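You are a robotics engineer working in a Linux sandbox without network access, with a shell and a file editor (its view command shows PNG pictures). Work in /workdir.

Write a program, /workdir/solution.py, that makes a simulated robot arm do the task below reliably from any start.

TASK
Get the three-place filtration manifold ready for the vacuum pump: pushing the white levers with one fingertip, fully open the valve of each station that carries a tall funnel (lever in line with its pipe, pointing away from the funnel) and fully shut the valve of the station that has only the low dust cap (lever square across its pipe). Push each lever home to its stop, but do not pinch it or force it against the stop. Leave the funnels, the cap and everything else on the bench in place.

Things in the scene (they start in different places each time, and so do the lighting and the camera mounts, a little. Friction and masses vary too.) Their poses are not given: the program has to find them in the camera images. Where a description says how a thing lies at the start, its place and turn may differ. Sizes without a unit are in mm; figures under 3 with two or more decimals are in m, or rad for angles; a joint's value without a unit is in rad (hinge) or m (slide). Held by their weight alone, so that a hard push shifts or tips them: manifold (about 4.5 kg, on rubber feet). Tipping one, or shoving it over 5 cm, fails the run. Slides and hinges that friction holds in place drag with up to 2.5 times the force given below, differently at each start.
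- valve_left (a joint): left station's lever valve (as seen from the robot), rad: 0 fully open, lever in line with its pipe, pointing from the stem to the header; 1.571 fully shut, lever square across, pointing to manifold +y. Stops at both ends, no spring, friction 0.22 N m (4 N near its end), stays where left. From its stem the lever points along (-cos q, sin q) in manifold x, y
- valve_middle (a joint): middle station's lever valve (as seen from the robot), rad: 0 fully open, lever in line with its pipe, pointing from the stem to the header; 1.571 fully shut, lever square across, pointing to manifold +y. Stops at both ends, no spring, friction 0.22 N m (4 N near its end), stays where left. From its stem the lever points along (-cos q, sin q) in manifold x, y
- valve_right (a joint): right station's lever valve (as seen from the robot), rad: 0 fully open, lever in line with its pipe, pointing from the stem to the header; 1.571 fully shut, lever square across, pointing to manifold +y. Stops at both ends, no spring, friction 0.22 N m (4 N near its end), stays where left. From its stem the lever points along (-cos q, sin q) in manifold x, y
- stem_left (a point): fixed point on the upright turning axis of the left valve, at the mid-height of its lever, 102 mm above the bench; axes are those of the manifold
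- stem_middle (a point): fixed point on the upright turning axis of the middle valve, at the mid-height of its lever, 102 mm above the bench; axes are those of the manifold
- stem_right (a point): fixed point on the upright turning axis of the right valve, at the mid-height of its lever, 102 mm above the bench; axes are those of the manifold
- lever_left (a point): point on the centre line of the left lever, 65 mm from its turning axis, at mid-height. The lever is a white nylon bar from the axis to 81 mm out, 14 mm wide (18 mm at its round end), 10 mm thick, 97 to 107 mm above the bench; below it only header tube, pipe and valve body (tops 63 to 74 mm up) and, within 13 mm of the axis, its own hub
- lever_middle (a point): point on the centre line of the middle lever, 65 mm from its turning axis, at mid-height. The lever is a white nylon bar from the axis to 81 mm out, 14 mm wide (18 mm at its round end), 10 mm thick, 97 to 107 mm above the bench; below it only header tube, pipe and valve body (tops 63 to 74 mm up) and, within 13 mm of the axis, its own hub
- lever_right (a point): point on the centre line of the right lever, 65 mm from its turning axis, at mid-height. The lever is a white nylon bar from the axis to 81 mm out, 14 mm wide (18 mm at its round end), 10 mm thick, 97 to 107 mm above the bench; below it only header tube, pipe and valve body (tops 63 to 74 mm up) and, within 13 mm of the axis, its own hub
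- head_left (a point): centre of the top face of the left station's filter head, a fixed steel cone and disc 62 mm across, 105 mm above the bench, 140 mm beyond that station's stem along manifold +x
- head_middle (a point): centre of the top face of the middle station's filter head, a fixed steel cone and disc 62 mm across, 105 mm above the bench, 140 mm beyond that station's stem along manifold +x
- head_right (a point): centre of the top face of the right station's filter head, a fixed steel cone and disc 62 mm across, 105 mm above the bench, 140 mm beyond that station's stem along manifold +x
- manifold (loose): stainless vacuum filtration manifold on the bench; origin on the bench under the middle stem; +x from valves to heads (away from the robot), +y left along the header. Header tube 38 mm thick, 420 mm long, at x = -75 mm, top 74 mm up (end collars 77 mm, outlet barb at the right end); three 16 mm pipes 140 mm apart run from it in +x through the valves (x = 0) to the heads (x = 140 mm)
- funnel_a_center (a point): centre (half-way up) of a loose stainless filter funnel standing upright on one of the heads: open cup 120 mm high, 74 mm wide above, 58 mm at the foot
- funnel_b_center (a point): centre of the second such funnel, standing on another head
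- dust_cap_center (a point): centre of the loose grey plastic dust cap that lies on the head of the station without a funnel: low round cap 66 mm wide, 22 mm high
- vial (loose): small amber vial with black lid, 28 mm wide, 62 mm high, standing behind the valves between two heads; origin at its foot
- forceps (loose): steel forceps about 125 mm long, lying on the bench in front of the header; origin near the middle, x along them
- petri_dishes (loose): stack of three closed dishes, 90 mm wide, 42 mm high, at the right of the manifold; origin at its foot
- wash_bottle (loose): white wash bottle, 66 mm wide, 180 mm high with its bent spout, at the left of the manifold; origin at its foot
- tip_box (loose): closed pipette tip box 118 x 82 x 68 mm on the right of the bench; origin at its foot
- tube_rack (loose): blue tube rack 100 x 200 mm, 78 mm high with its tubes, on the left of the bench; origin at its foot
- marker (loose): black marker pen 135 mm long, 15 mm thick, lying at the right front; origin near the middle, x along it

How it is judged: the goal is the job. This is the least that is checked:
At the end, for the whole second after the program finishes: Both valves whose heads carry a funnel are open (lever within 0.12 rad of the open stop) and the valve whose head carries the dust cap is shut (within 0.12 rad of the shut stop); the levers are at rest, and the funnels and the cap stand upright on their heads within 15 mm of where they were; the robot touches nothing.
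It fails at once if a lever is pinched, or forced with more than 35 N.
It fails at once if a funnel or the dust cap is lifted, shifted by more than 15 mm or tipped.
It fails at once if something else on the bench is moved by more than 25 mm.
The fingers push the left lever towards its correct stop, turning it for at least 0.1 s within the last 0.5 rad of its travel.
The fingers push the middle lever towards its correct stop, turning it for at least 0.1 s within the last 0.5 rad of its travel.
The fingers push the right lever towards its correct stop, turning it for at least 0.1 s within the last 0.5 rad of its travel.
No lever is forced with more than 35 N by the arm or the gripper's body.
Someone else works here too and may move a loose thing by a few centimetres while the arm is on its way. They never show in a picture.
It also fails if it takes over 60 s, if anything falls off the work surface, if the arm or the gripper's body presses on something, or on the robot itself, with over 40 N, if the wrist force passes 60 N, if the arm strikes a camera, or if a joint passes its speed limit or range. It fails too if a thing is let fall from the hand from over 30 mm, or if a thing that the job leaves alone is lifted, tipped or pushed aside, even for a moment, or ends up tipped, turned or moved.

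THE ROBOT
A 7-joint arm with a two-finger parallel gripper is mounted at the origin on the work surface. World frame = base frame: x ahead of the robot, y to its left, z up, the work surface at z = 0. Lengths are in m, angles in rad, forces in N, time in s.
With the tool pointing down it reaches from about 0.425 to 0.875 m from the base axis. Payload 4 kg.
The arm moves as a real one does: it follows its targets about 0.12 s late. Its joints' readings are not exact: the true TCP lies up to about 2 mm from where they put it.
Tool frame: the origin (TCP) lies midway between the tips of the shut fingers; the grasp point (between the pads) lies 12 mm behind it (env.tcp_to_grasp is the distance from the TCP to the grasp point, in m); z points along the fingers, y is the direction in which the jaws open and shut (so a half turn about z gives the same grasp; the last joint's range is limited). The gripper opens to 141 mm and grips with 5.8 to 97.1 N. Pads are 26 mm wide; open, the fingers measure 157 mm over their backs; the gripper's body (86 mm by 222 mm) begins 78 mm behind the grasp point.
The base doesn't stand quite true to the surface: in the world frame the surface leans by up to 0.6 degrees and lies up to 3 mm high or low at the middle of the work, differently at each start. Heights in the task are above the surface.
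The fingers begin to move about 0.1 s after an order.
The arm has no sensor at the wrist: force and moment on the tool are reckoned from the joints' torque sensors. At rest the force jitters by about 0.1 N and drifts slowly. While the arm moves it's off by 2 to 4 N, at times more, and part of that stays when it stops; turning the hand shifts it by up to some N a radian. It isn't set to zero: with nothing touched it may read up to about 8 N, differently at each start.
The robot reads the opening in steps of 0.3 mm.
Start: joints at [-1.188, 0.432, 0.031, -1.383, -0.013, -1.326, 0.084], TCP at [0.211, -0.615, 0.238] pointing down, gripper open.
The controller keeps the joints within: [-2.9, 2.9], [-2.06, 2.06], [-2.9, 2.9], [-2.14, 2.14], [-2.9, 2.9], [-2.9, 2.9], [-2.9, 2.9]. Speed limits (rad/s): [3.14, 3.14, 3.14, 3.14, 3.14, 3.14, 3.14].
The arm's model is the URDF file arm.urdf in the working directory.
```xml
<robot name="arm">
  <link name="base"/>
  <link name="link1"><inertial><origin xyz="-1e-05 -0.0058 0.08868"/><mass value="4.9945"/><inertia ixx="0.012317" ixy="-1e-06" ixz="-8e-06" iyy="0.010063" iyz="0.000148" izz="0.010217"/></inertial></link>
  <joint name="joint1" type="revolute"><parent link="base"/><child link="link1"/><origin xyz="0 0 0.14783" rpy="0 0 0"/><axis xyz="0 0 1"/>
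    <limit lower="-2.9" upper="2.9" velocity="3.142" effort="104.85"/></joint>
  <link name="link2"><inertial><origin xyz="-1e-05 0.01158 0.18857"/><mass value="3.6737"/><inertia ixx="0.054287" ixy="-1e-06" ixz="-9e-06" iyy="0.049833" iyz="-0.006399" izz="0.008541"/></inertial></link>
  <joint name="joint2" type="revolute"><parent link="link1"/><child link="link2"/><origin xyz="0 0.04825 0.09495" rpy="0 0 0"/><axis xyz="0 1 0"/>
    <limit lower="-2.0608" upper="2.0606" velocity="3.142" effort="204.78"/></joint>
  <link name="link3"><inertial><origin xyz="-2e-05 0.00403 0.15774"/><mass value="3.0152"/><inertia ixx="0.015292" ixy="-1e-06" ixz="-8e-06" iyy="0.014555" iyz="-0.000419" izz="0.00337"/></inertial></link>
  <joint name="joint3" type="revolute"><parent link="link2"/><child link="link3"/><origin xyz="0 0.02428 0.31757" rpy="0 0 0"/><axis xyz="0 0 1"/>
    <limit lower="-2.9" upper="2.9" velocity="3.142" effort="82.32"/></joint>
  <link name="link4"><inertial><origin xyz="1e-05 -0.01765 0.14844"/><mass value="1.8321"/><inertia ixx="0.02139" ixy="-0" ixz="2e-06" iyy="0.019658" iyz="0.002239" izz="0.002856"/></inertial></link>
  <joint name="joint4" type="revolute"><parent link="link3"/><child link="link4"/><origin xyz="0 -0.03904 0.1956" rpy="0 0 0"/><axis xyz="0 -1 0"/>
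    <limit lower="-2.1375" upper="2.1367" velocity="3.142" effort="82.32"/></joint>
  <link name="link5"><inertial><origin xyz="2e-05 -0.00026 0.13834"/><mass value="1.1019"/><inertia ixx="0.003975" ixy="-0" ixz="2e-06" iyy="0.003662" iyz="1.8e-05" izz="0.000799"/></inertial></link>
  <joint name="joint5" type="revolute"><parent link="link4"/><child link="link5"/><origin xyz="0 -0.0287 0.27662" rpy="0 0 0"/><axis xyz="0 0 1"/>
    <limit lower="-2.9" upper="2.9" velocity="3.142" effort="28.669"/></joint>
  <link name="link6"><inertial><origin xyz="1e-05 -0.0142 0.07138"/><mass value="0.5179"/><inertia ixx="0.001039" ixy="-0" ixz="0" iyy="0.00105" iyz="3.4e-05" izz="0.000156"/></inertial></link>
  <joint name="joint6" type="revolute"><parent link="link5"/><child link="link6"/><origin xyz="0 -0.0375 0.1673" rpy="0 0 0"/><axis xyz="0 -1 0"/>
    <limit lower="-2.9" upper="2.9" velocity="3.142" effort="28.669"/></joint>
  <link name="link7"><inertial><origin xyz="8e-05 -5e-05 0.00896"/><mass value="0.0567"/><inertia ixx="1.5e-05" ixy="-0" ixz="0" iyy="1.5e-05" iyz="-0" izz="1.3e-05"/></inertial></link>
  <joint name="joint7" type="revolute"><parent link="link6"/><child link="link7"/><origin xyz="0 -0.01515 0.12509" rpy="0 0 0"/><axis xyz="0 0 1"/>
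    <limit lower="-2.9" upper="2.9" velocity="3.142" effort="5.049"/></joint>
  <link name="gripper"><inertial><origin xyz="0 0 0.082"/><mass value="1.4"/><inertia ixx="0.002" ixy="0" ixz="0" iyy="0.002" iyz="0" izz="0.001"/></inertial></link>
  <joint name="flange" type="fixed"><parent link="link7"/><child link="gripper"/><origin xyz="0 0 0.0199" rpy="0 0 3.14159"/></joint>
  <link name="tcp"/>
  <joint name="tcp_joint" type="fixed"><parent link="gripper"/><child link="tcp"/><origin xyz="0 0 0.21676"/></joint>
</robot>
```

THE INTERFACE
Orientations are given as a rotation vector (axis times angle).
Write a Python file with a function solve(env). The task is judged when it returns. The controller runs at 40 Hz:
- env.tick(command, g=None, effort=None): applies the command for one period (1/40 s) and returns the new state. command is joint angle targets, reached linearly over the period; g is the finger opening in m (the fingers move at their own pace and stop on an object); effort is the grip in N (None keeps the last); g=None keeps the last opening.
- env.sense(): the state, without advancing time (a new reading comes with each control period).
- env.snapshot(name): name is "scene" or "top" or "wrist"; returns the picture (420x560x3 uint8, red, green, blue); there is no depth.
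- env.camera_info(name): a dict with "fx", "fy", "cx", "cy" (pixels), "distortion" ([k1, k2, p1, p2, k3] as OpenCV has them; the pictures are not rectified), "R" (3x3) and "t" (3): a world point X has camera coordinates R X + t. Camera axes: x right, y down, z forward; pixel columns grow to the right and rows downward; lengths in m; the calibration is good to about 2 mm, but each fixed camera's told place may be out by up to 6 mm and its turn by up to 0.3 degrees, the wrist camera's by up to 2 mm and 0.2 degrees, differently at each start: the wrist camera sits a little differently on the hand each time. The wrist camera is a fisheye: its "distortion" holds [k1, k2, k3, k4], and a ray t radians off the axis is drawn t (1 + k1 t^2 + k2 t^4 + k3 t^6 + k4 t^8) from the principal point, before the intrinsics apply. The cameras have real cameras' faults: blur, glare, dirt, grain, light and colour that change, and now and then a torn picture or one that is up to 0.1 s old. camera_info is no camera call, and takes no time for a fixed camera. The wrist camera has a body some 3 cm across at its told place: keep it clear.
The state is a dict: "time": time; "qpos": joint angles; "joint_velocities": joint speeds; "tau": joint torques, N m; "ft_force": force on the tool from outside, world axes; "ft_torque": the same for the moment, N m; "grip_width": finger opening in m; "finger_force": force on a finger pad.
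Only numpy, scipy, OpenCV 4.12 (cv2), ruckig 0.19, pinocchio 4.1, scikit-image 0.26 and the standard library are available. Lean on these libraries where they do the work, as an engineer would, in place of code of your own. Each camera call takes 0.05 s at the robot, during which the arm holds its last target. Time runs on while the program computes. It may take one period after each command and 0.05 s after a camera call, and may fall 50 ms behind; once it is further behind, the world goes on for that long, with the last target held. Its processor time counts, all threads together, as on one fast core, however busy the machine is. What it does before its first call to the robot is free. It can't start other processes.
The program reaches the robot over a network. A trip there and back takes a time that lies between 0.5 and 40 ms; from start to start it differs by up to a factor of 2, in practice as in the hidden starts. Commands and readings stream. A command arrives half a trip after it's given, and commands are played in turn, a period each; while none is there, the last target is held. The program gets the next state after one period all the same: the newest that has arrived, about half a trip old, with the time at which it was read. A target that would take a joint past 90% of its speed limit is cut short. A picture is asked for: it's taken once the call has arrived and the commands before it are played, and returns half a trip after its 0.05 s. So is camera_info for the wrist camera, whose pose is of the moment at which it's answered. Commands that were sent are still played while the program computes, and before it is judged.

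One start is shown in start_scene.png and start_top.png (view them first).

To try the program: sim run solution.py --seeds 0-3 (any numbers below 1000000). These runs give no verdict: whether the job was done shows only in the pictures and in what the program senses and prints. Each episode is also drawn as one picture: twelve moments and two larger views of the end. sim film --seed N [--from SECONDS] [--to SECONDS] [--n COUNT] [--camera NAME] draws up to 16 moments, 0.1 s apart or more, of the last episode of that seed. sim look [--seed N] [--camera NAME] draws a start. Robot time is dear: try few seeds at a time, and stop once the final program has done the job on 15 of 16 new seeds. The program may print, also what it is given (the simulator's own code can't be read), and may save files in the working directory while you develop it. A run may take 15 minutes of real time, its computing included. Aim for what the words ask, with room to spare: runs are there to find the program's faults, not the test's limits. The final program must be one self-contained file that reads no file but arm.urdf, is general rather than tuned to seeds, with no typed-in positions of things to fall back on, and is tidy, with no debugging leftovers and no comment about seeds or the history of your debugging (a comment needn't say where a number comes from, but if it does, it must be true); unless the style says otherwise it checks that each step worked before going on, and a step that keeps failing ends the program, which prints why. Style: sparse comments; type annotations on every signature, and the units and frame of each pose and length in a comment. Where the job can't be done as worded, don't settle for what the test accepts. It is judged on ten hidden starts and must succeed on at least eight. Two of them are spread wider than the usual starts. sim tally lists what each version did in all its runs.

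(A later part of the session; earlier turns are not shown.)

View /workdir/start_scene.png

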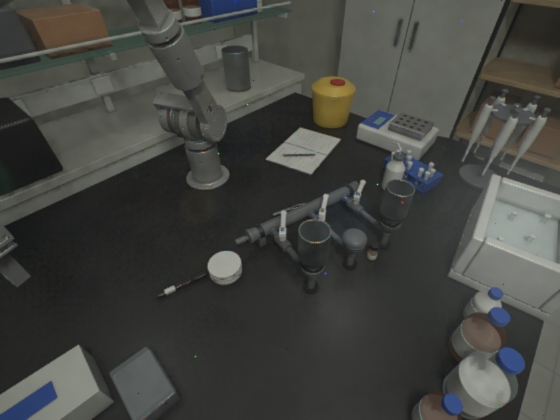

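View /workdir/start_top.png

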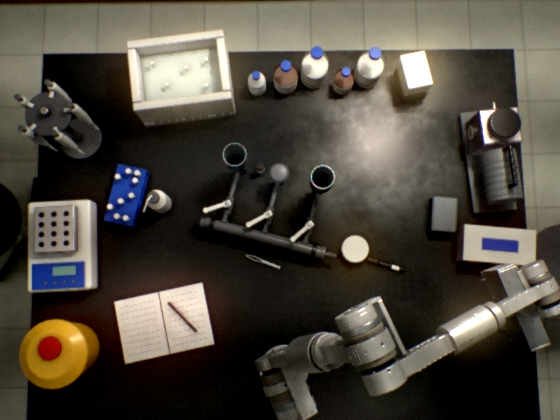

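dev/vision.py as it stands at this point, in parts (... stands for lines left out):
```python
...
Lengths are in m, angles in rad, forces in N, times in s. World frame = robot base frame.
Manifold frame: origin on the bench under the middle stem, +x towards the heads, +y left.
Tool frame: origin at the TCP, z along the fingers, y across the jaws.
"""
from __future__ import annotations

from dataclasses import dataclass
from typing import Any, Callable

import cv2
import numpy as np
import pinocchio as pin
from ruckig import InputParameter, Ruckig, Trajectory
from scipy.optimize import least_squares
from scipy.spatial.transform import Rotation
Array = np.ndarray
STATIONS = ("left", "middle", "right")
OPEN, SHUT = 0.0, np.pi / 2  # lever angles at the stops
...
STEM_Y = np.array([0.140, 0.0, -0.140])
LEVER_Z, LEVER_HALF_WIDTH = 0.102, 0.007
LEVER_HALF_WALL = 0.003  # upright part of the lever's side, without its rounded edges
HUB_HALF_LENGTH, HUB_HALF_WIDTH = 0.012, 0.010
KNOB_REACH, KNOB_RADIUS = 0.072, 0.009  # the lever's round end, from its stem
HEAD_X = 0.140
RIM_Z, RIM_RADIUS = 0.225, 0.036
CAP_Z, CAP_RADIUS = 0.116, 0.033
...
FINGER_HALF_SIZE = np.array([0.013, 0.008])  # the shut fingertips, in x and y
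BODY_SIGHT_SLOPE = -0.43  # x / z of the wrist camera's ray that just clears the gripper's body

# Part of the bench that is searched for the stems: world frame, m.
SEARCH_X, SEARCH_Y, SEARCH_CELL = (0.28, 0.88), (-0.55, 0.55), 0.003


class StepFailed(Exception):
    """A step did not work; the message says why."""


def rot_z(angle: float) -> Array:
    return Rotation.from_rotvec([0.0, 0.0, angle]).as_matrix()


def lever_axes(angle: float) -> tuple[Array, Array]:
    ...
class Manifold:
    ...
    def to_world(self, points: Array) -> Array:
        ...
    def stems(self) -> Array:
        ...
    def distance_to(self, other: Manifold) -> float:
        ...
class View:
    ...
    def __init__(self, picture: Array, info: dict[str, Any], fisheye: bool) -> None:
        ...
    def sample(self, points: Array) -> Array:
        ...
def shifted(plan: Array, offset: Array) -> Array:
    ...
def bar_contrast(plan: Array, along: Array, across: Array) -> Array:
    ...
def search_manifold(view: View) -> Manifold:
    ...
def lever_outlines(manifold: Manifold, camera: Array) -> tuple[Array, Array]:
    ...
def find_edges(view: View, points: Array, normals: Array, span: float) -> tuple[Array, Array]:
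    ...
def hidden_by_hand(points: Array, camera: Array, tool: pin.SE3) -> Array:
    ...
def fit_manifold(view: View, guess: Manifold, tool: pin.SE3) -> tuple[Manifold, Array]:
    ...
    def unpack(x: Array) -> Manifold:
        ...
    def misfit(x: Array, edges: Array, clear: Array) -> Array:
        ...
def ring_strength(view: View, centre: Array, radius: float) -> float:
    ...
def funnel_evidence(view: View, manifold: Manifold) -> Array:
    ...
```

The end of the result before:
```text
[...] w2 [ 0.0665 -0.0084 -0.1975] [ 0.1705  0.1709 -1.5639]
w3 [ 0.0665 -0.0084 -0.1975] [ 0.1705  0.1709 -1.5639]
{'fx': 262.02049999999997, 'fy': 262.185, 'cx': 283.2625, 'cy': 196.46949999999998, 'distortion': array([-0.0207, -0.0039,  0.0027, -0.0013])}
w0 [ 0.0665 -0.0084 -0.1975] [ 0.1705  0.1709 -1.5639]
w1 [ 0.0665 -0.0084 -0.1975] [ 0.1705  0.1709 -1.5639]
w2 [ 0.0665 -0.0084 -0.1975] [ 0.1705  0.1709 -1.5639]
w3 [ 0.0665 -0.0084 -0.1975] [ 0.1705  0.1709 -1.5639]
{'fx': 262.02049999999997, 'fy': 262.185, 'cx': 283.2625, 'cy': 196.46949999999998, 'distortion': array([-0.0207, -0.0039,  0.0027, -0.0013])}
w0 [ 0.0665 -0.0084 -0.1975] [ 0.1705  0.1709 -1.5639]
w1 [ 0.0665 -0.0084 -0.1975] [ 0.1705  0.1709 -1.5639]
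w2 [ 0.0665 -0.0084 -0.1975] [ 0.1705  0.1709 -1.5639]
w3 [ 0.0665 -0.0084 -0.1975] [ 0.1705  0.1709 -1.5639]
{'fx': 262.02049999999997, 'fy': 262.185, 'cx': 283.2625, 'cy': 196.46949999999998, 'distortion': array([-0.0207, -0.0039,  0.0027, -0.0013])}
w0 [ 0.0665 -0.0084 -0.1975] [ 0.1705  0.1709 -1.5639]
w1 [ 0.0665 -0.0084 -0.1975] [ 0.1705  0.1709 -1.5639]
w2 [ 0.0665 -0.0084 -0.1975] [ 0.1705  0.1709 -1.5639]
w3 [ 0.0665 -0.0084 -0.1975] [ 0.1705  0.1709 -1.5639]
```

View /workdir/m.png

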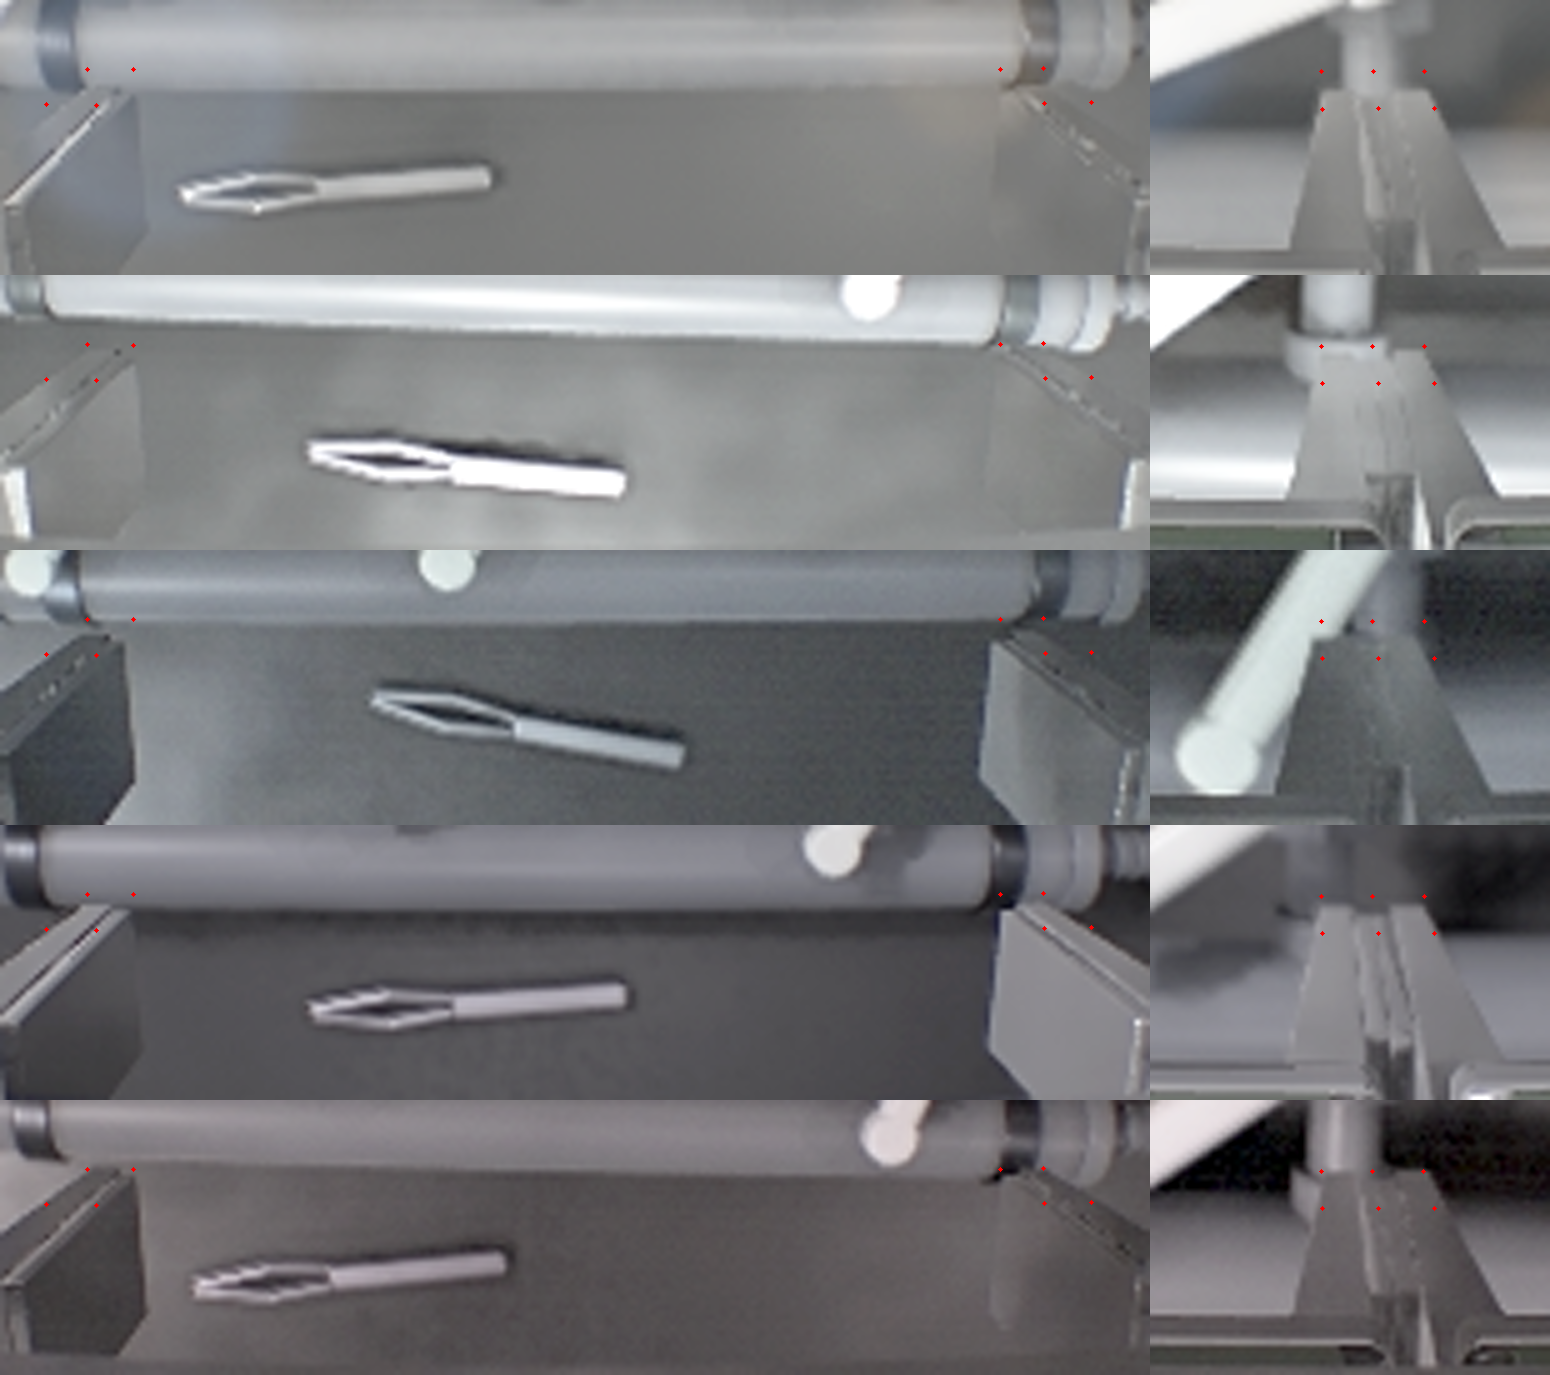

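```bash
cd /workdir; cat > dev/motion.py <<'E'


class Arm:
    """Moves the arm. Tool poses are pin.SE3 in the world frame, m."""

    def __init__(self, env: Any) -> None:
        self.env = env
        self.model = pin.buildModelFromUrdf("arm.urdf")
        self.data = self.model.createData()
        self.frame = self.model.getFrameId("tcp")
        self.state = env.sense()
        self.target = np.array(self.state["qpos"])

    def forward(self, joints: Array) -> pin.SE3:
        pin.framesForwardKinematics(self.model, self.data, joints)
        return self.data.oMf[self.frame].copy()

    def inverse(self, pose: pin.SE3, start: Array) -> Array:
        """Joint angles near `start` for a pose; joint 3 stays put, which keeps the elbow up."""
        joints = start.copy()
        for _ in range(100):
            now = self.forward(joints)
            error = np.r_[pose.translation - now.translation, pin.log3(pose.rotation @ now.rotation.T)]
            if np.abs(error).max() < 1e-6 and np.all(np.abs(joints) < JOINT_LIMITS):
                return joints
            jacobian = pin.computeFrameJacobian(self.model, self.data, joints, self.frame, pin.LOCAL_WORLD_ALIGNED)
            jacobian[:, 2] = 0
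            change = jacobian.T @ np.linalg.solve(jacobian @ jacobian.T + 1e-5 * np.eye(6), error)
            joints += change / max(1.0, np.abs(change).max() / 0.2)
        raise StepFailed(f"the point {pose.translation.round(3)} is out of reach")

    def plan(self, poses: list[pin.SE3]) -> list[Array]:
        path = [self.target]
        for pose in poses:
            path.append(self.inverse(pose, path[-1]))
        return path[1:]

    def tick(self, joints: Array) -> Array:
        """One period with the fingers shut; returns the force on the tool: world axes, N."""
        self.target = joints
        self.state = self.env.tick(joints, 0.0)
        return np.asarray(self.state["ft_force"])

    def hold(self, seconds: float) -> Array:
        """Stand still; returns the force reading at the end: world axes, N."""
        return np.mean([self.tick(self.target) for _ in range(round(seconds / PERIOD))][-4:], axis=0)

    def swing_to(self, pose: pin.SE3) -> None:
        """Joint-space move, for use above everything on the bench."""
        start = self.target
        change = self.inverse(pose, start) - start
        length = max(float(np.abs(change).max()), 1e-6)
        for done in profile(length, 1.3, 2.5):
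            self.tick(start + change * done / length)

    def move_to(self, pose: pin.SE3, speed: float, force_limit: float = np.inf) -> None:
        """Straight move at up to `speed` (m/s); fails if the force changes by `force_limit` (N)."""
        start = self.forward(self.target)
        shift, turn = pose.translation - start.translation, pin.log3(pose.rotation @ start.rotation.T)
        length = max(float(np.linalg.norm(shift)), 0.3 * float(np.linalg.norm(turn)), 1e-6)
        poses = [pin.SE3(pin.exp3(turn * part) @ start.rotation, start.translation + shift * part)
                 for part in profile(length, speed, 3 * speed) / length]
        before = np.asarray(self.state["ft_force"])
        for joints in self.plan(poses):
            if np.linalg.norm(self.tick(joints) - before) > force_limit:
                raise StepFailed("the finger met something on its way")

    def wrist_view(self) -> tuple[View, pin.SE3]:
        """A wrist picture and the tool pose at which it was taken."""
        view = View(self.env.snapshot("wrist"), self.env.camera_info("wrist"), fisheye=True)
        return view, self.forward(np.asarray(self.env.sense()["qpos"]))


def profile(length: float, speed: float, acceleration: float, end_speed: float = 0.0) -> Array:
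    """Distance covered after each period of a jerk-limited move from rest, in the unit of `length`."""
    request, trajectory = InputParameter(1), Trajectory(1)
    request.current_position, request.target_position = [0.0], [length]
    request.target_velocity, request.max_velocity = [end_speed], [speed]
    request.max_acceleration, request.max_jerk = [acceleration], [8 * acceleration]
    Ruckig(1).calculate(request, trajectory)
    count = max(1, int(np.ceil(trajectory.duration / PERIOD)))
    return np.array([trajectory.at_time(t)[0][0] for t in np.linspace(0, trajectory.duration, count + 1)[1:]])


def pointing_down(yaw: float) -> Array:
    """Tool orientation with the fingers down and the camera towards `yaw`, world frame."""
    return rot_z(yaw) @ np.diag([1.0, -1.0, -1.0])


def raised(pose: pin.SE3, height: float) -> pin.SE3:
    """The pose, `height` (m) further up world z."""
    return pin.SE3(pose.rotation, pose.translation + [0.0, 0.0, height])


@dataclass
class Stroke:
    """The path on which an edge of one finger turns one lever."""

    manifold: Manifold
    station: int
    goal: float  # OPEN or SHUT

    @property
    def sign(self) -> float:
        return 1.0 if self.goal == SHUT else -1.0

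    def gap(self) -> float:
        """Arc from the lever to its stop at the pushing radius, m."""
        return self.sign * (self.goal - self.manifold.levers[self.station]) * PUSH_RADIUS

    def axes(self, gap: float) -> tuple[Array, Array]:
        """World-frame unit vectors along the lever and along the push, `gap` (m of arc) from the stop."""
        along, across = lever_axes(self.goal - self.sign * gap / PUSH_RADIUS - self.manifold.yaw)
        return along, self.sign * across

    def pose(self, gap: float) -> pin.SE3:
        """Tool pose (world frame, m) that holds the lever `gap` (m of arc) from its stop."""
        along, push = self.axes(gap)
        contact = self.manifold.stems()[self.station] + PUSH_RADIUS * along - LEVER_HALF_WIDTH * push
        rotation = (pointing_down(self.manifold.yaw + HAND_TURN[self.goal])
                    @ Rotation.from_rotvec([HAND_ROLL, 0.0, 0.0]).as_matrix())
        # Near the base the hand leans outwards, so that the elbow need not fold to its limit.
        wrist = (contact - WRIST_LENGTH * rotation[:, 2]) * [1.0, 1.0, 0.0]
        reach = np.linalg.norm(wrist)
        lean = min(0.02 * np.logaddexp(0.0, (MIN_WRIST_REACH - reach) / WRIST_LENGTH / 0.02), MAX_LEAN)
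        rotation = pin.exp3(lean * np.cross([0.0, 0.0, 1.0], wrist / reach)) @ rotation
        edge = np.r_[self.sign * FINGER_HALF_SIZE * [1.0, -1.0], -FINGER_DEPTH]  # tool frame, m
        return pin.SE3(rotation, contact - rotation @ edge)


def survey(arm: Arm, guess: Manifold) -> tuple[Manifold, View]:
    """Measure the manifold from above; two pictures must agree, else look from elsewhere."""
    for sideways in SURVEY_OFFSETS:
        arm.swing_to(pin.SE3(pointing_down(guess.yaw), guess.to_world(SURVEY_POINT + [0.0, sideways, 0.0])))
        arm.hold(SETTLE)
        fits = []
        for _ in range(2):
            view, tool = arm.wrist_view()
            fit, matched = fit_manifold(view, fits[0] if fits else guess, tool)
            if matched.min() < GOOD_MATCH or fit.distance_to(guess) > 0.006:
                fit, matched = fit_manifold(view, search_manifold(view), tool)
                fit, matched = fit_manifold(view, fit, tool)
            if matched.min() < FAIR_MATCH or matched.mean() < GOOD_MATCH or abs(fit.origin[2]) > 0.012:
                break
            fits.append(fit)
        if len(fits) < 2:
            continue
        first, second = fits
        centred = second.distance_to(guess) < 0.05
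        if centred and first.distance_to(second) < 0.002 and np.abs(first.levers - second.levers).max() < 0.04:
            return Manifold((first.origin + second.origin) / 2, (first.yaw + second.yaw) / 2,
                            (first.levers + second.levers) / 2), view
        guess = second
    raise StepFailed("the wrist camera did not get a steady sight of the three levers")


def find_job(arm: Arm) -> tuple[Manifold, list[float]]:
    """Find the manifold, and the stop to which each lever belongs."""
    views = [View(arm.env.snapshot(name), arm.env.camera_info(name), fisheye=False) for name in ("top", "scene")]
    arm.move_to(raised(arm.forward(arm.target), 0.07), TRAVEL_SPEED)
    reason = ""
    for fixed_view in views * 2:
        try:
            manifold, view = survey(arm, search_manifold(fixed_view))
        except StepFailed as failure:
            reason = str(failure)
            continue
        evidence = funnel_evidence(view, manifold)
        cap, funnel, _ = np.argsort(evidence)
        if evidence[cap] < 0 and evidence[funnel] - evidence[cap] > 0.7:
            return manifold, [SHUT if station == cap else OPEN for station in range(3)]
        reason = "could not tell the dust cap from the funnels"
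    raise StepFailed(reason)


def still_there(arm: Arm, stroke: Stroke) -> bool:
    """Whether the wrist camera still shows the manifold where the stroke expects it."""
    for _ in range(2):
        view, tool = arm.wrist_view()
        fit, matched = fit_manifold(view, stroke.manifold, tool)
        shift = (fit.stems() - stroke.manifold.stems())[stroke.station, :2]
        if matched.mean() > FAIR_MATCH and np.linalg.norm(shift) < 0.008:
            return True
    return False


def press_home(arm: Arm, stroke: Stroke, start: float) -> tuple[float, bool]:
    """Sweep from `start` and creep on until the force rises.

    Returns where the finger ended (both in m of arc from the stop) and whether it felt the stop.
    """
    sweep = start - profile(start - CREEP_FROM, PUSH_SPEED, 3 * PUSH_SPEED, CREEP_SPEED)
    gaps = np.r_[sweep, np.arange(CREEP_FROM, -OVERTRAVEL, -CREEP_SPEED * PERIOD)[1:]]
    path = arm.plan([stroke.pose(gap) for gap in gaps])
    free = arm.hold(0.2)
    loads: list[float] = []
    sliding = np.inf
    for gap, joints in zip(gaps, path):
        force = arm.tick(joints) - free
        loads.append(float(-force @ stroke.axes(gap)[1]))
        if gap > FEEL_FROM:
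            sliding = max(float(np.median(loads[-12:])), 0.0)
        if np.mean(loads[-2:]) > sliding + STOP_RISE and gap <= FEEL_FROM:
            return gap, True
        if np.linalg.norm(force) > FORCE_LIMIT:
            return gap, gap <= FEEL_FROM
    return gaps[-1], False


def push_lever(arm: Arm, stroke: Stroke) -> bool:
    """Come down beside the lever, push it, and rise clear; returns whether the stop was felt."""
    start = max(stroke.gap() + START_CLEARANCE, CREEP_FROM + 0.003)
    beside = stroke.pose(start)
    arm.move_to(raised(beside, HOVER), TRAVEL_SPEED)
    arm.hold(SETTLE)
    try:
        if not still_there(arm, stroke):
            raise StepFailed("the manifold is no longer where it was measured")
        arm.move_to(beside, DESCENT_SPEED, TOUCH_FORCE)
        gap, felt = press_home(arm, stroke, start)
        arm.move_to(stroke.pose(gap + BACK_OFF), 2 * PUSH_SPEED)
        return felt
    finally:
        here = arm.forward(arm.target)
        arm.move_to(raised(here, HOVER), TRAVEL_SPEED)


def set_valves(arm: Arm) -> None:
    manifold, goals = find_job(arm)
    tries, felt = [0, 0, 0], [False, False, False]
    while True:
        strokes = [Stroke(manifold, station, goal) for station, goal in enumerate(goals)]
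        # A lever is home if it looks so; a stop that was felt allows for the camera's error.
        left = [s for s in strokes if not tries[s.station]
                or s.gap() / PUSH_RADIUS > (HOME_IF_FELT if felt[s.station] else HOME_IF_SEEN)]
        if not left:
            break
        stroke = min(left, key=lambda s: tries[s.station])
        name = STATIONS[stroke.station]
        if tries[stroke.station] == MAX_TRIES:
            raise StepFailed(f"the {name} lever is not home after {MAX_TRIES} tries")
        if arm.state["time"] > LAST_START:
            raise StepFailed(f"no time is left for the {name} lever")
        tries[stroke.station] += 1
        try:
            felt[stroke.station] = push_lever(arm, stroke)
        except StepFailed as failure:
            print(f"{name} lever: {failure}")
        arm.move_to(pin.SE3(pointing_down(manifold.yaw), manifold.to_world(SURVEY_POINT)), TRAVEL_SPEED)
        manifold, _ = survey(arm, manifold)
    for name, goal, angle, was_felt in zip(STATIONS, goals, manifold.levers, felt):
        print(f"{name} valve {'shut' if goal == SHUT else 'open'}: lever seen at {angle:.3f} rad, "
              f"stop {'felt' if was_felt else 'not felt'}")


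def solve(env: Any) -> None:
    cv2.setNumThreads(1)
    arm = Arm(env)
    try:
        set_valves(arm)
    except StepFailed as failure:
        print(f"Stopped: {failure}")
E
python3 - <<'E'
s=open('dev/vision.py').read()
s=s.replace("from typing import Any, Callable","from typing import Any")
s=s.replace('''

class StepFailed''','''
# Looking.
SURVEY_POINT = np.array([-0.05, 0.0, 0.29])  # TCP, manifold frame, m
SURVEY_OFFSETS = (0.0, 0.0, 0.07, -0.07)  # along manifold y, m; moving dodges glare
SETTLE = 0.35  # s
GOOD_MATCH, FAIR_MATCH = 0.7, 0.5  # share of an outline found in the picture

# The arm.
PERIOD = 1 / 40  # s
JOINT_LIMITS = np.array([2.9, 2.06, 2.9, 2.14, 2.9, 2.9, 2.9]) - 0.02  # rad
WRIST_LENGTH = 0.362  # from joint 6 to the TCP, m
MIN_WRIST_REACH = 0.44  # level distance from the base axis, m
MAX_LEAN = 0.25  # rad
TRAVEL_SPEED, DESCENT_SPEED, PUSH_SPEED, CREEP_SPEED = 0.35, 0.06, 0.05, 0.008  # m/s

# The stroke. The hand's turn from the manifold (rad) makes an edge of one finger lead and keeps the
# gripper's body off the funnels; its roll (rad) lifts the body's left end over the wash bottle.
HAND_TURN = {OPEN: 0.15, SHUT: -0.3}
HAND_ROLL = 0.14
PUSH_RADIUS = 0.058  # from the stem, m
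FINGER_DEPTH = 0.011  # of the TCP below the lever's mid-height, m
HOVER = 0.045  # above the stroke, m
START_CLEARANCE, BACK_OFF = 0.015, 0.008  # arc between finger and lever, m
CREEP_FROM, FEEL_FROM, OVERTRAVEL = 0.012, 0.007, 0.008  # arc from the stop as seen, m
STOP_RISE, TOUCH_FORCE, FORCE_LIMIT = 4.0, 10.0, 20.0  # N
HOME_IF_FELT, HOME_IF_SEEN = 0.07, 0.035  # rad from the stop
MAX_TRIES = 3
LAST_START = 49.0  # latest time at which a push may begin, s


class StepFailed''',1)
open('solution.py','w').write(s+open('dev/motion.py').read())
E
cat > dev/wrap.py <<'E'

import pickle as _pk
_solve=solve;_L={'tick':[],'push':[],'fit':[]}
np.set_printoptions(precision=3,suppress=True,linewidth=200)
_tick=Arm.tick
def _t(s,j):
    f=_tick(s,j);_L['tick'].append((s.state['time'],j,np.array(s.state['qpos']),f));return f
Arm.tick=_t
_ph=press_home
def press_home(arm,st,start):
    i=len(_L['tick']);r=_ph(arm,st,start)
    _L['push'].append((i,len(_L['tick']),st.station,st.goal,st.manifold.origin,st.manifold.yaw,st.manifold.levers,r))
    print('  push',st.station,round(st.goal,2),'end gap mm %.1f'%(r[0]*1000),r[1],'t %.1f'%arm.state['time']);return r
_fm=fit_manifold
def fit_manifold(v,g,t):
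    m,s=_fm(v,g,t);_L['fit'].append((v.whiteness.astype(np.uint8),v.rotation,v.translation,t.homogeneous,m.origin,m.yaw,m.levers,s))
    if VERBOSE or s.min()<.5: print('   fit z%.2f'%t.translation[2],np.round(m.origin*1000,1),'%.3f'%m.yaw,m.levers,s)
    return m,s
_fe=funnel_evidence
def funnel_evidence(v,m):
    e=_fe(v,m);print('  at',m.origin,'%.2f'%m.yaw,m.levers,'evidence',e);return e
def solve(env):
    _solve(env);o=_L['fit'][0][4];_pk.dump(_L,open('dev/log_%.3f_%.3f.pkl'%(o[0],o[1]),'wb'))
E
cat > dev/run.sh <<'E'
(cat solution.py; echo "VERBOSE=${2:-0}"; cat dev/wrap.py) > dev/dbg.py; sim run dev/dbg.py --seeds $1
E
cat > dev/t7.py <<'E'
from solution import *
class E:
    def sense(s): return {'qpos':[-1.188, 0.432, 0.031, -1.383, -0.013, -1.326, 0.084]}
a=Arm(E())
for x,y,yaw in((.5,0,0),(.44,0,0),(.42,-.1,.4),(.42,.1,-.4),(.42,.1,.4),(.42,-.1,-.4),(.7,.2,.3)):
  m=Manifold(np.array([x,y,0]),yaw,np.ones(3)); q=a.inverse(pin.SE3(pointing_down(yaw),m.to_world(SURVEY_POINT)),a.target)
  out=[]
  for st in range(3):
    for g in(OPEN,SHUT):
      s=Stroke(m,st,g);c=1;j=0;bz=1;ln=0;tz=1
      for gap in np.linspace(-.008,1.35*PUSH_RADIUS+.015,20):
        T=s.pose(gap)
        try: j=max(j,-a.inverse(T,q)[3])
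        except StepFailed: j=9
        for k in range(3):
          if k==st and g==SHUT: continue
          P=m.to_world(np.array([[.14+.037*np.cos(t),STEM_Y[k]+.037*np.sin(t),z] for t in np.linspace(0,6.28,40) for z in(.225,.19)]))
          L=(P-T.translation)@T.rotation
          c=min(c,np.linalg.norm(np.maximum(np.abs(L-[0,0,-.155])-[.043,.111,.065],0),axis=1).min())
        bz=min(bz,min(T.act(np.array([u,-.111,-.09]))[2] for u in(-.043,.043)));tz=min(tz,min(T.act(np.array([u,v,0]))[2] for u in(-.013,.013) for v in(-.008,.008)))
      out.append('%d/%.2f/%d/%d'%(c*1000,j,bz*1000,tz*1000))
  print(x,y,yaw,out)
E
PYTHONPATH=. python3 dev/t7.py
```

```text
Traceback (most recent call last):
  File "/workdir/dev/t7.py", line 1, in <module>
    from solution import *
  File "/workdir/solution.py", line 12, in <module>
    import cv2
ModuleNotFoundError: No module named 'cv2'
```

```bash
cd /workdir; PYTHONPATH=.:$PYTHONPATH python3 dev/t7.py
```

```text
0.5 0 0 ['27/2.00/196/91', '124/2.10/193/88', '27/2.02/196/91', '46/2.10/192/88', '27/1.96/196/91', '46/2.05/194/88']
0.44 0 0 ['27/2.05/189/88', '124/2.11/180/88', '27/2.06/192/87', '42/2.12/183/89', '27/2.06/196/90', '46/2.11/192/88']
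0.42 -0.1 0.4 ['8/9.00/193/85', '89/9.00/184/88', '26/2.08/197/89', '41/2.11/194/88', '27/1.92/196/91', '46/1.97/194/88']
0.42 0.1 -0.4 ['27/2.01/196/91', '124/2.11/192/88', '27/2.05/173/86', '43/9.00/169/89', '8/9.00/175/85', '19/9.00/171/91']
0.42 0.1 0.4 ['27/2.06/187/86', '118/2.12/177/89', '27/2.07/194/88', '40/2.12/186/88', '27/2.05/196/90', '46/2.10/194/88']
0.42 -0.1 -0.4 ['27/2.04/189/88', '124/2.11/181/88', '27/2.06/186/86', '41/2.12/177/89', '27/2.07/194/88', '40/2.12/186/88']
0.7 0.2 0.3 ['27/1.42/196/91', '124/1.57/194/88', '27/1.43/196/91', '46/1.57/194/88', '27/1.36/196/91', '46/1.50/194/88']
```

```bash
cd /workdir; python3 - <<'E'
s=open('solution.py').read()
e="        edge = np.r_[self.sign * FINGER_HALF_SIZE * [1.0, -1.0], -FINGER_DEPTH]  # tool frame, m\n"
s=s.replace(e,"").replace("        # Near the base the hand",e+"        # Near the base the hand")
s=s.replace("(contact - WRIST_LENGTH * rotation[:, 2])","(contact - rotation @ (edge + [0.0, 0.0, WRIST_LENGTH]))")
s=s.replace("MIN_WRIST_REACH = 0.44 ","MIN_WRIST_REACH = 0.435 ")
open('solution.py','w').write(s)
E
sed -i 's/bz=min(bz,min(T.act(np.array(\[u,-.111,-.09\]))\[2\] for u in(-.043,.043)))/bz=min([bz]+[p[2] for p in (T.act(np.array([u,-.111,-.09])) for u in(-.043,.043)) if ((p-m.origin)@rot_z(yaw))[1]>.26])/' dev/t7.py
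PYTHONPATH=.:$PYTHONPATH python3 dev/t7.py; bash dev/run.sh 1-2 1
```

```text
0.5 0 0 ['27/2.00/196/91', '124/2.09/194/88', '27/2.02/1000/91', '46/2.09/1000/88', '27/1.96/1000/91', '46/2.05/1000/88']
0.44 0 0 ['27/2.09/193/89', '123/2.09/184/88', '27/2.09/1000/88', '40/2.10/1000/89', '27/2.08/1000/90', '45/2.09/1000/88']
0.42 -0.1 0.4 ['12/9.00/193/85', '89/9.00/184/88', '27/2.10/1000/90', '40/2.10/1000/88', '27/1.92/1000/91', '46/1.97/1000/88']
0.42 0.1 -0.4 ['27/2.01/196/91', '124/2.10/194/88', '27/2.10/1000/87', '42/9.00/1000/89', '15/9.00/1000/85', '16/9.00/1000/91']
0.42 0.1 0.4 ['27/2.09/189/87', '115/2.11/178/89', '27/2.09/1000/88', '37/2.10/1000/88', '27/2.05/1000/91', '46/2.09/1000/88']
0.42 -0.1 -0.4 ['27/2.08/194/90', '124/2.09/187/88', '27/2.09/1000/87', '38/2.11/1000/89', '27/2.09/1000/88', '37/2.10/1000/88']
0.7 0.2 0.3 ['27/1.42/196/91', '124/1.57/194/88', '27/1.43/1000/91', '46/1.57/1000/88', '27/1.36/1000/91', '46/1.50/1000/88']
seed 1: ran (36.2 s, 4.4 s of it while the program computed)
  peaks (forces smoothed over 0.04 s; joint_speed as a share of its limit): {'wrist_N': 11.13, 'joint_speed': 0.45}
  printed:
       fit z0.29 [508.7 -50.1  -0.6] 0.161 [0.501 0.554 1.03 ] [0.891 0.87  0.957]
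       fit z0.29 [508.8 -50.   -0.5] 0.161 [0.498 0.553 1.029] [0.848 0.891 0.957]
       fit z0.29 [508.7 -50.   -0.6] 0.162 [0.501 0.555 1.029] [0.87  0.87  0.935]
       fit z0.29 [508.8 -49.7  -0.5] 0.162 [0.502 0.555 1.033] [0.87  0.891 0.935]
       fit z0.29 [508.9 -49.6  -0.5] 0.161 [0.499 0.553 1.033] [0.848 0.891 0.935]
       fit z0.29 [508.9 -49.6  -0.4] 0.161 [0.499 0.553 1.033] [0.87  0.891 0.935]
      at [ 0.509 -0.05  -0.   ] 0.16 [0.5   0.554 1.031] evidence [ 0.819 -2.081  0.262]
       fit z0.14 [505.2 -53.9  -1.6] 0.142 [0.505 0.593 1.032] [0.967 0.65  0.   ]
      push 0 0.0 end gap mm -5.8 True t 10.4
       fit z0.29 [509.6 -48.6   0.5] 0.160 [0.537 0.542 1.031] [0.304 0.935 0.935]
       fit z0.29 [509.5 -49.1  -1.3] 0.161 [0.008 0.549 1.027] [0.652 0.957 0.957]
       fit z0.29 [509.4 -49.   -1.3] 0.161 [0.007 0.549 1.027] [0.652 0.957 0.935]
       fit z0.29 [509.2 -49.7  -0.7] 0.159 [0.002 0.551 1.025] [0.652 0.957 0.957]
       fit z0.29 [509.3 -49.8  -0.5] 0.159 [0.002 0.552 1.026] [0.674 0.935 1.   ]
       fit z0.29 [509.2 -49.7  -0.6] 0.159 [0.002 0.55  1.026] [0.717 0.957 0.957]
       fit z0.13 [510.4 -52.6  -1.2] 0.155 [0.084 0.547 1.022] [0.333 0.952 0.957]
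      push 1 1.57 end gap mm -5.0 True t 20.7
       fit z0.29 [509.4 -49.4   1.1] 0.159 [-0.01   0.441  1.028] [0.696 0.152 1.   ]
       fit z0.29 [509.  -49.6   0.2] 0.161 [-0.003  1.571  1.032] [0.652 0.826 0.978]
       fit z0.29 [509.  -49.6   0.3] 0.161 [-0.004  1.569  1.033] [0.674 0.826 0.978]
       fit z0.29 [509.  -49.5   0.1] 0.161 [0.    1.572 1.031] [0.63  0.804 0.935]
       fit z0.29 [509.  -49.6   0.1] 0.160 [0.001 1.572 1.031] [0.674 0.783 0.957]
       fit z0.29 [509.  -49.5   0.1] 0.160 [-0.002  1.572  1.03 ] [0.696 0.804 0.957]
       fit z0.14 [511.7 -52.6   3. ] 0.162 [-0.023  1.572  1.06 ] [0.487 0.804 0.958]
      push 2 0.0 end gap mm -7.8 False t 31.3
       fit z0.29 [509.5 -49.8  -3.5] 0.166 [0.022 1.572 1.175] [0.565 0.804 0.196]
       fit z0.29 [509.6 -50.3  -1.2] 0.164 [0.019 1.571 0.025] [0.63  0.826 0.891]
       fit z0.29 [509.6 -50.2  -1.2] 0.164 [0.016 1.572 0.021] [0.696 0.826 0.891]
       fit z0.29 [509.7 -49.8  -1.3] 0.162 [0.003 1.566 0.014] [0.5   0.978 0.891]
       fit z0.29 [509.7 -49.9  -0.9] 0.162 [0.003 1.566 0.018] [0.5   0.978 0.87 ]
       fit z0.29 [509.4 -49.9  -2.2] 0.163 [0.008 1.57  0.009] [0.5   0.978 0.826]
    left valve open: lever seen at 0.012 rad, stop felt
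    middle valve shut: lever seen at 1.571 rad, stop felt
    right valve open: lever seen at 0.015 rad, stop not felt
seed 2: ran (35.87 s, 3.19 s of it while the program computed)
  peaks (forces smoothed over 0.04 s; joint_speed as a share of its limit): {'wrist_N': 11.91, 'joint_speed': 0.45}
  printed:
       fit z0.29 [ 467.1 -126.5   -1.8] -0.203 [0.791 1.183 1.016] [0.913 0.891 0.913]
       fit z0.29 [ 467.1 -126.4   -1.9] -0.203 [0.788 1.182 1.017] [0.891 0.913 0.913]
       fit z0.29 [ 467.  -126.5   -1.9] -0.204 [0.788 1.183 1.019] [0.913 0.913 0.935]
       fit z0.29 [ 467.1 -126.2   -1.8] -0.203 [0.791 1.184 1.015] [0.891 0.87  0.935]
       fit z0.29 [ 467.1 -126.2   -1.6] -0.203 [0.789 1.183 1.016] [0.826 0.87  0.913]
       fit z0.29 [ 467.1 -126.1   -1.8] -0.202 [0.792 1.184 1.013] [0.87  0.87  0.957]
      at [ 0.467 -0.126 -0.002] -0.20 [0.79  1.184 1.016] evidence [-2.158  0.913  1.185]
       fit z0.13 [ 463.6 -128.2   -4.8] -0.214 [0.776 1.175 1.021] [0.826 0.891 0.674]
      push 0 1.57 end gap mm -7.8 False t 10.9
       fit z0.29 [ 467.1 -126.    -5.4] -0.199 [0.661 1.195 1.009] [0.304 0.957 0.935]
       fit z0.29 [ 467.6 -125.3   -2. ] -0.203 [1.578 1.179 1.013] [0.848 0.848 0.913]
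       fit z0.29 [ 467.6 -125.3   -2. ] -0.203 [1.579 1.18  1.014] [0.826 0.87  0.913]
       fit z0.29 [ 467.3 -126.3   -1.4] -0.207 [1.569 1.179 1.017] [0.826 0.891 0.935]
       fit z0.14 [ 467.  -128.5    2. ] -0.208 [1.57  1.214 6.26 ] [0.913 0.7   0.   ]
      push 1 0.0 end gap mm -7.8 False t 21.5
       fit z0.29 [ 467.8 -125.8   -0.5] -0.206 [1.568 1.151 1.009] [0.935 0.109 0.935]
       fit z0.29 [ 467.7 -126.1   -0.6] -0.205 [ 1.571 -0.011  1.011] [0.848 0.925 0.957]
       fit z0.29 [ 467.7 -126.2   -0.7] -0.205 [ 1.569 -0.01   1.011] [0.87  0.95  0.935]
       fit z0.29 [ 467.7 -126.    -0.8] -0.205 [ 1.567 -0.013  1.01 ] [0.87  0.975 0.913]
       fit z0.14 [ 470.5 -129.2    2.9] -0.204 [ 1.568 -0.028  1.04 ] [0.913 0.821 0.92 ]
      push 2 0.0 end gap mm -6.2 True t 31.3
       fit z0.29 [ 467.5 -126.5   -0.9] -0.207 [ 1.565 -0.005  0.926] [0.848 0.9   0.174]
       fit z0.29 [ 467.9 -126.3   -1.6] -0.202 [ 1.576 -0.004  0.014] [0.87  0.9   0.804]
       fit z0.29 [ 467.9 -126.3   -1.7] -0.203 [ 1.574 -0.007  0.012] [0.935 0.9   0.804]
       fit z0.29 [ 467.7 -126.5   -1.2] -0.206 [ 1.562 -0.006  0.018] [0.87  0.925 0.783]
    left valve shut: lever seen at 1.568 rad, stop not felt
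    middle valve open: lever seen at -0.007 rad, stop not felt
    right valve open: lever seen at 0.015 rad, stop felt
seed 1 drawn, picture: /workdir/pics/film_8_1.png
seed 2 drawn, picture: /workdir/pics/film_8_2.png
2 run
```

```bash
cd /workdir; cat > dev/plot.py <<'E'
import sys,pickle,glob,os;sys.path.insert(0,'.')
from solution import *
class E:
    def sense(s): return {'qpos':np.zeros(7)}
a=Arm(E());rows=[]
for f in sorted(glob.glob('dev/log_*'),key=os.path.getmtime)[-int(sys.argv[1]):]:
    L=pickle.load(open(f,'rb'));r=[]
    for i,j,st,g,o,yaw,lv,res in L['push'][:3]:
        s=Stroke(Manifold(o,yaw,lv),st,g);T=L['tick'];free=np.mean([t[3] for t in T[i+4:i+8]],0)
        G=np.arange(-.015,.11,.0001);P=np.array([s.pose(x).translation for x in G])
        gp=lambda q:G[np.linalg.norm(P-a.forward(q).translation,axis=1).argmin()]
        im=np.full((300,600,3),255,np.uint8)
        for v in range(-10,20,5): cv2.line(im,(0,200-v*10),(600,200-v*10),(200,)*3 if v else (0,0,0))
        R=[]
        for t in T[i:j+20]:
            gc,gm=gp(t[1]),gp(t[2]);al,pu=s.axes(gc);F=t[3]-free;R.append((-F@pu,F@al,F[2],gc*1000,gm*1000))
        R=np.array(R)
        for k,c in enumerate(((0,0,255),(0,160,0),(255,0,0),(0,0,0),(150,150,150))): cv2.polylines(im,[np.c_[np.arange(len(R))*2.7,200-R[:,k]*10].astype(np.int32)],False,c)
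        cv2.putText(im,f'{f[8:-4]} st{st} goal {g:.1f} {res[1]}',(5,15),0,.5,(0,0,0));r.append(im)
    rows.append(np.hstack(r+[np.zeros_like(im)]*(3-len(r))))
cv2.imwrite('m.png',np.vstack(rows))
E
python3 dev/plot.py 2
```

View /workdir/m.png

View /workdir/pics/film_8_1.png

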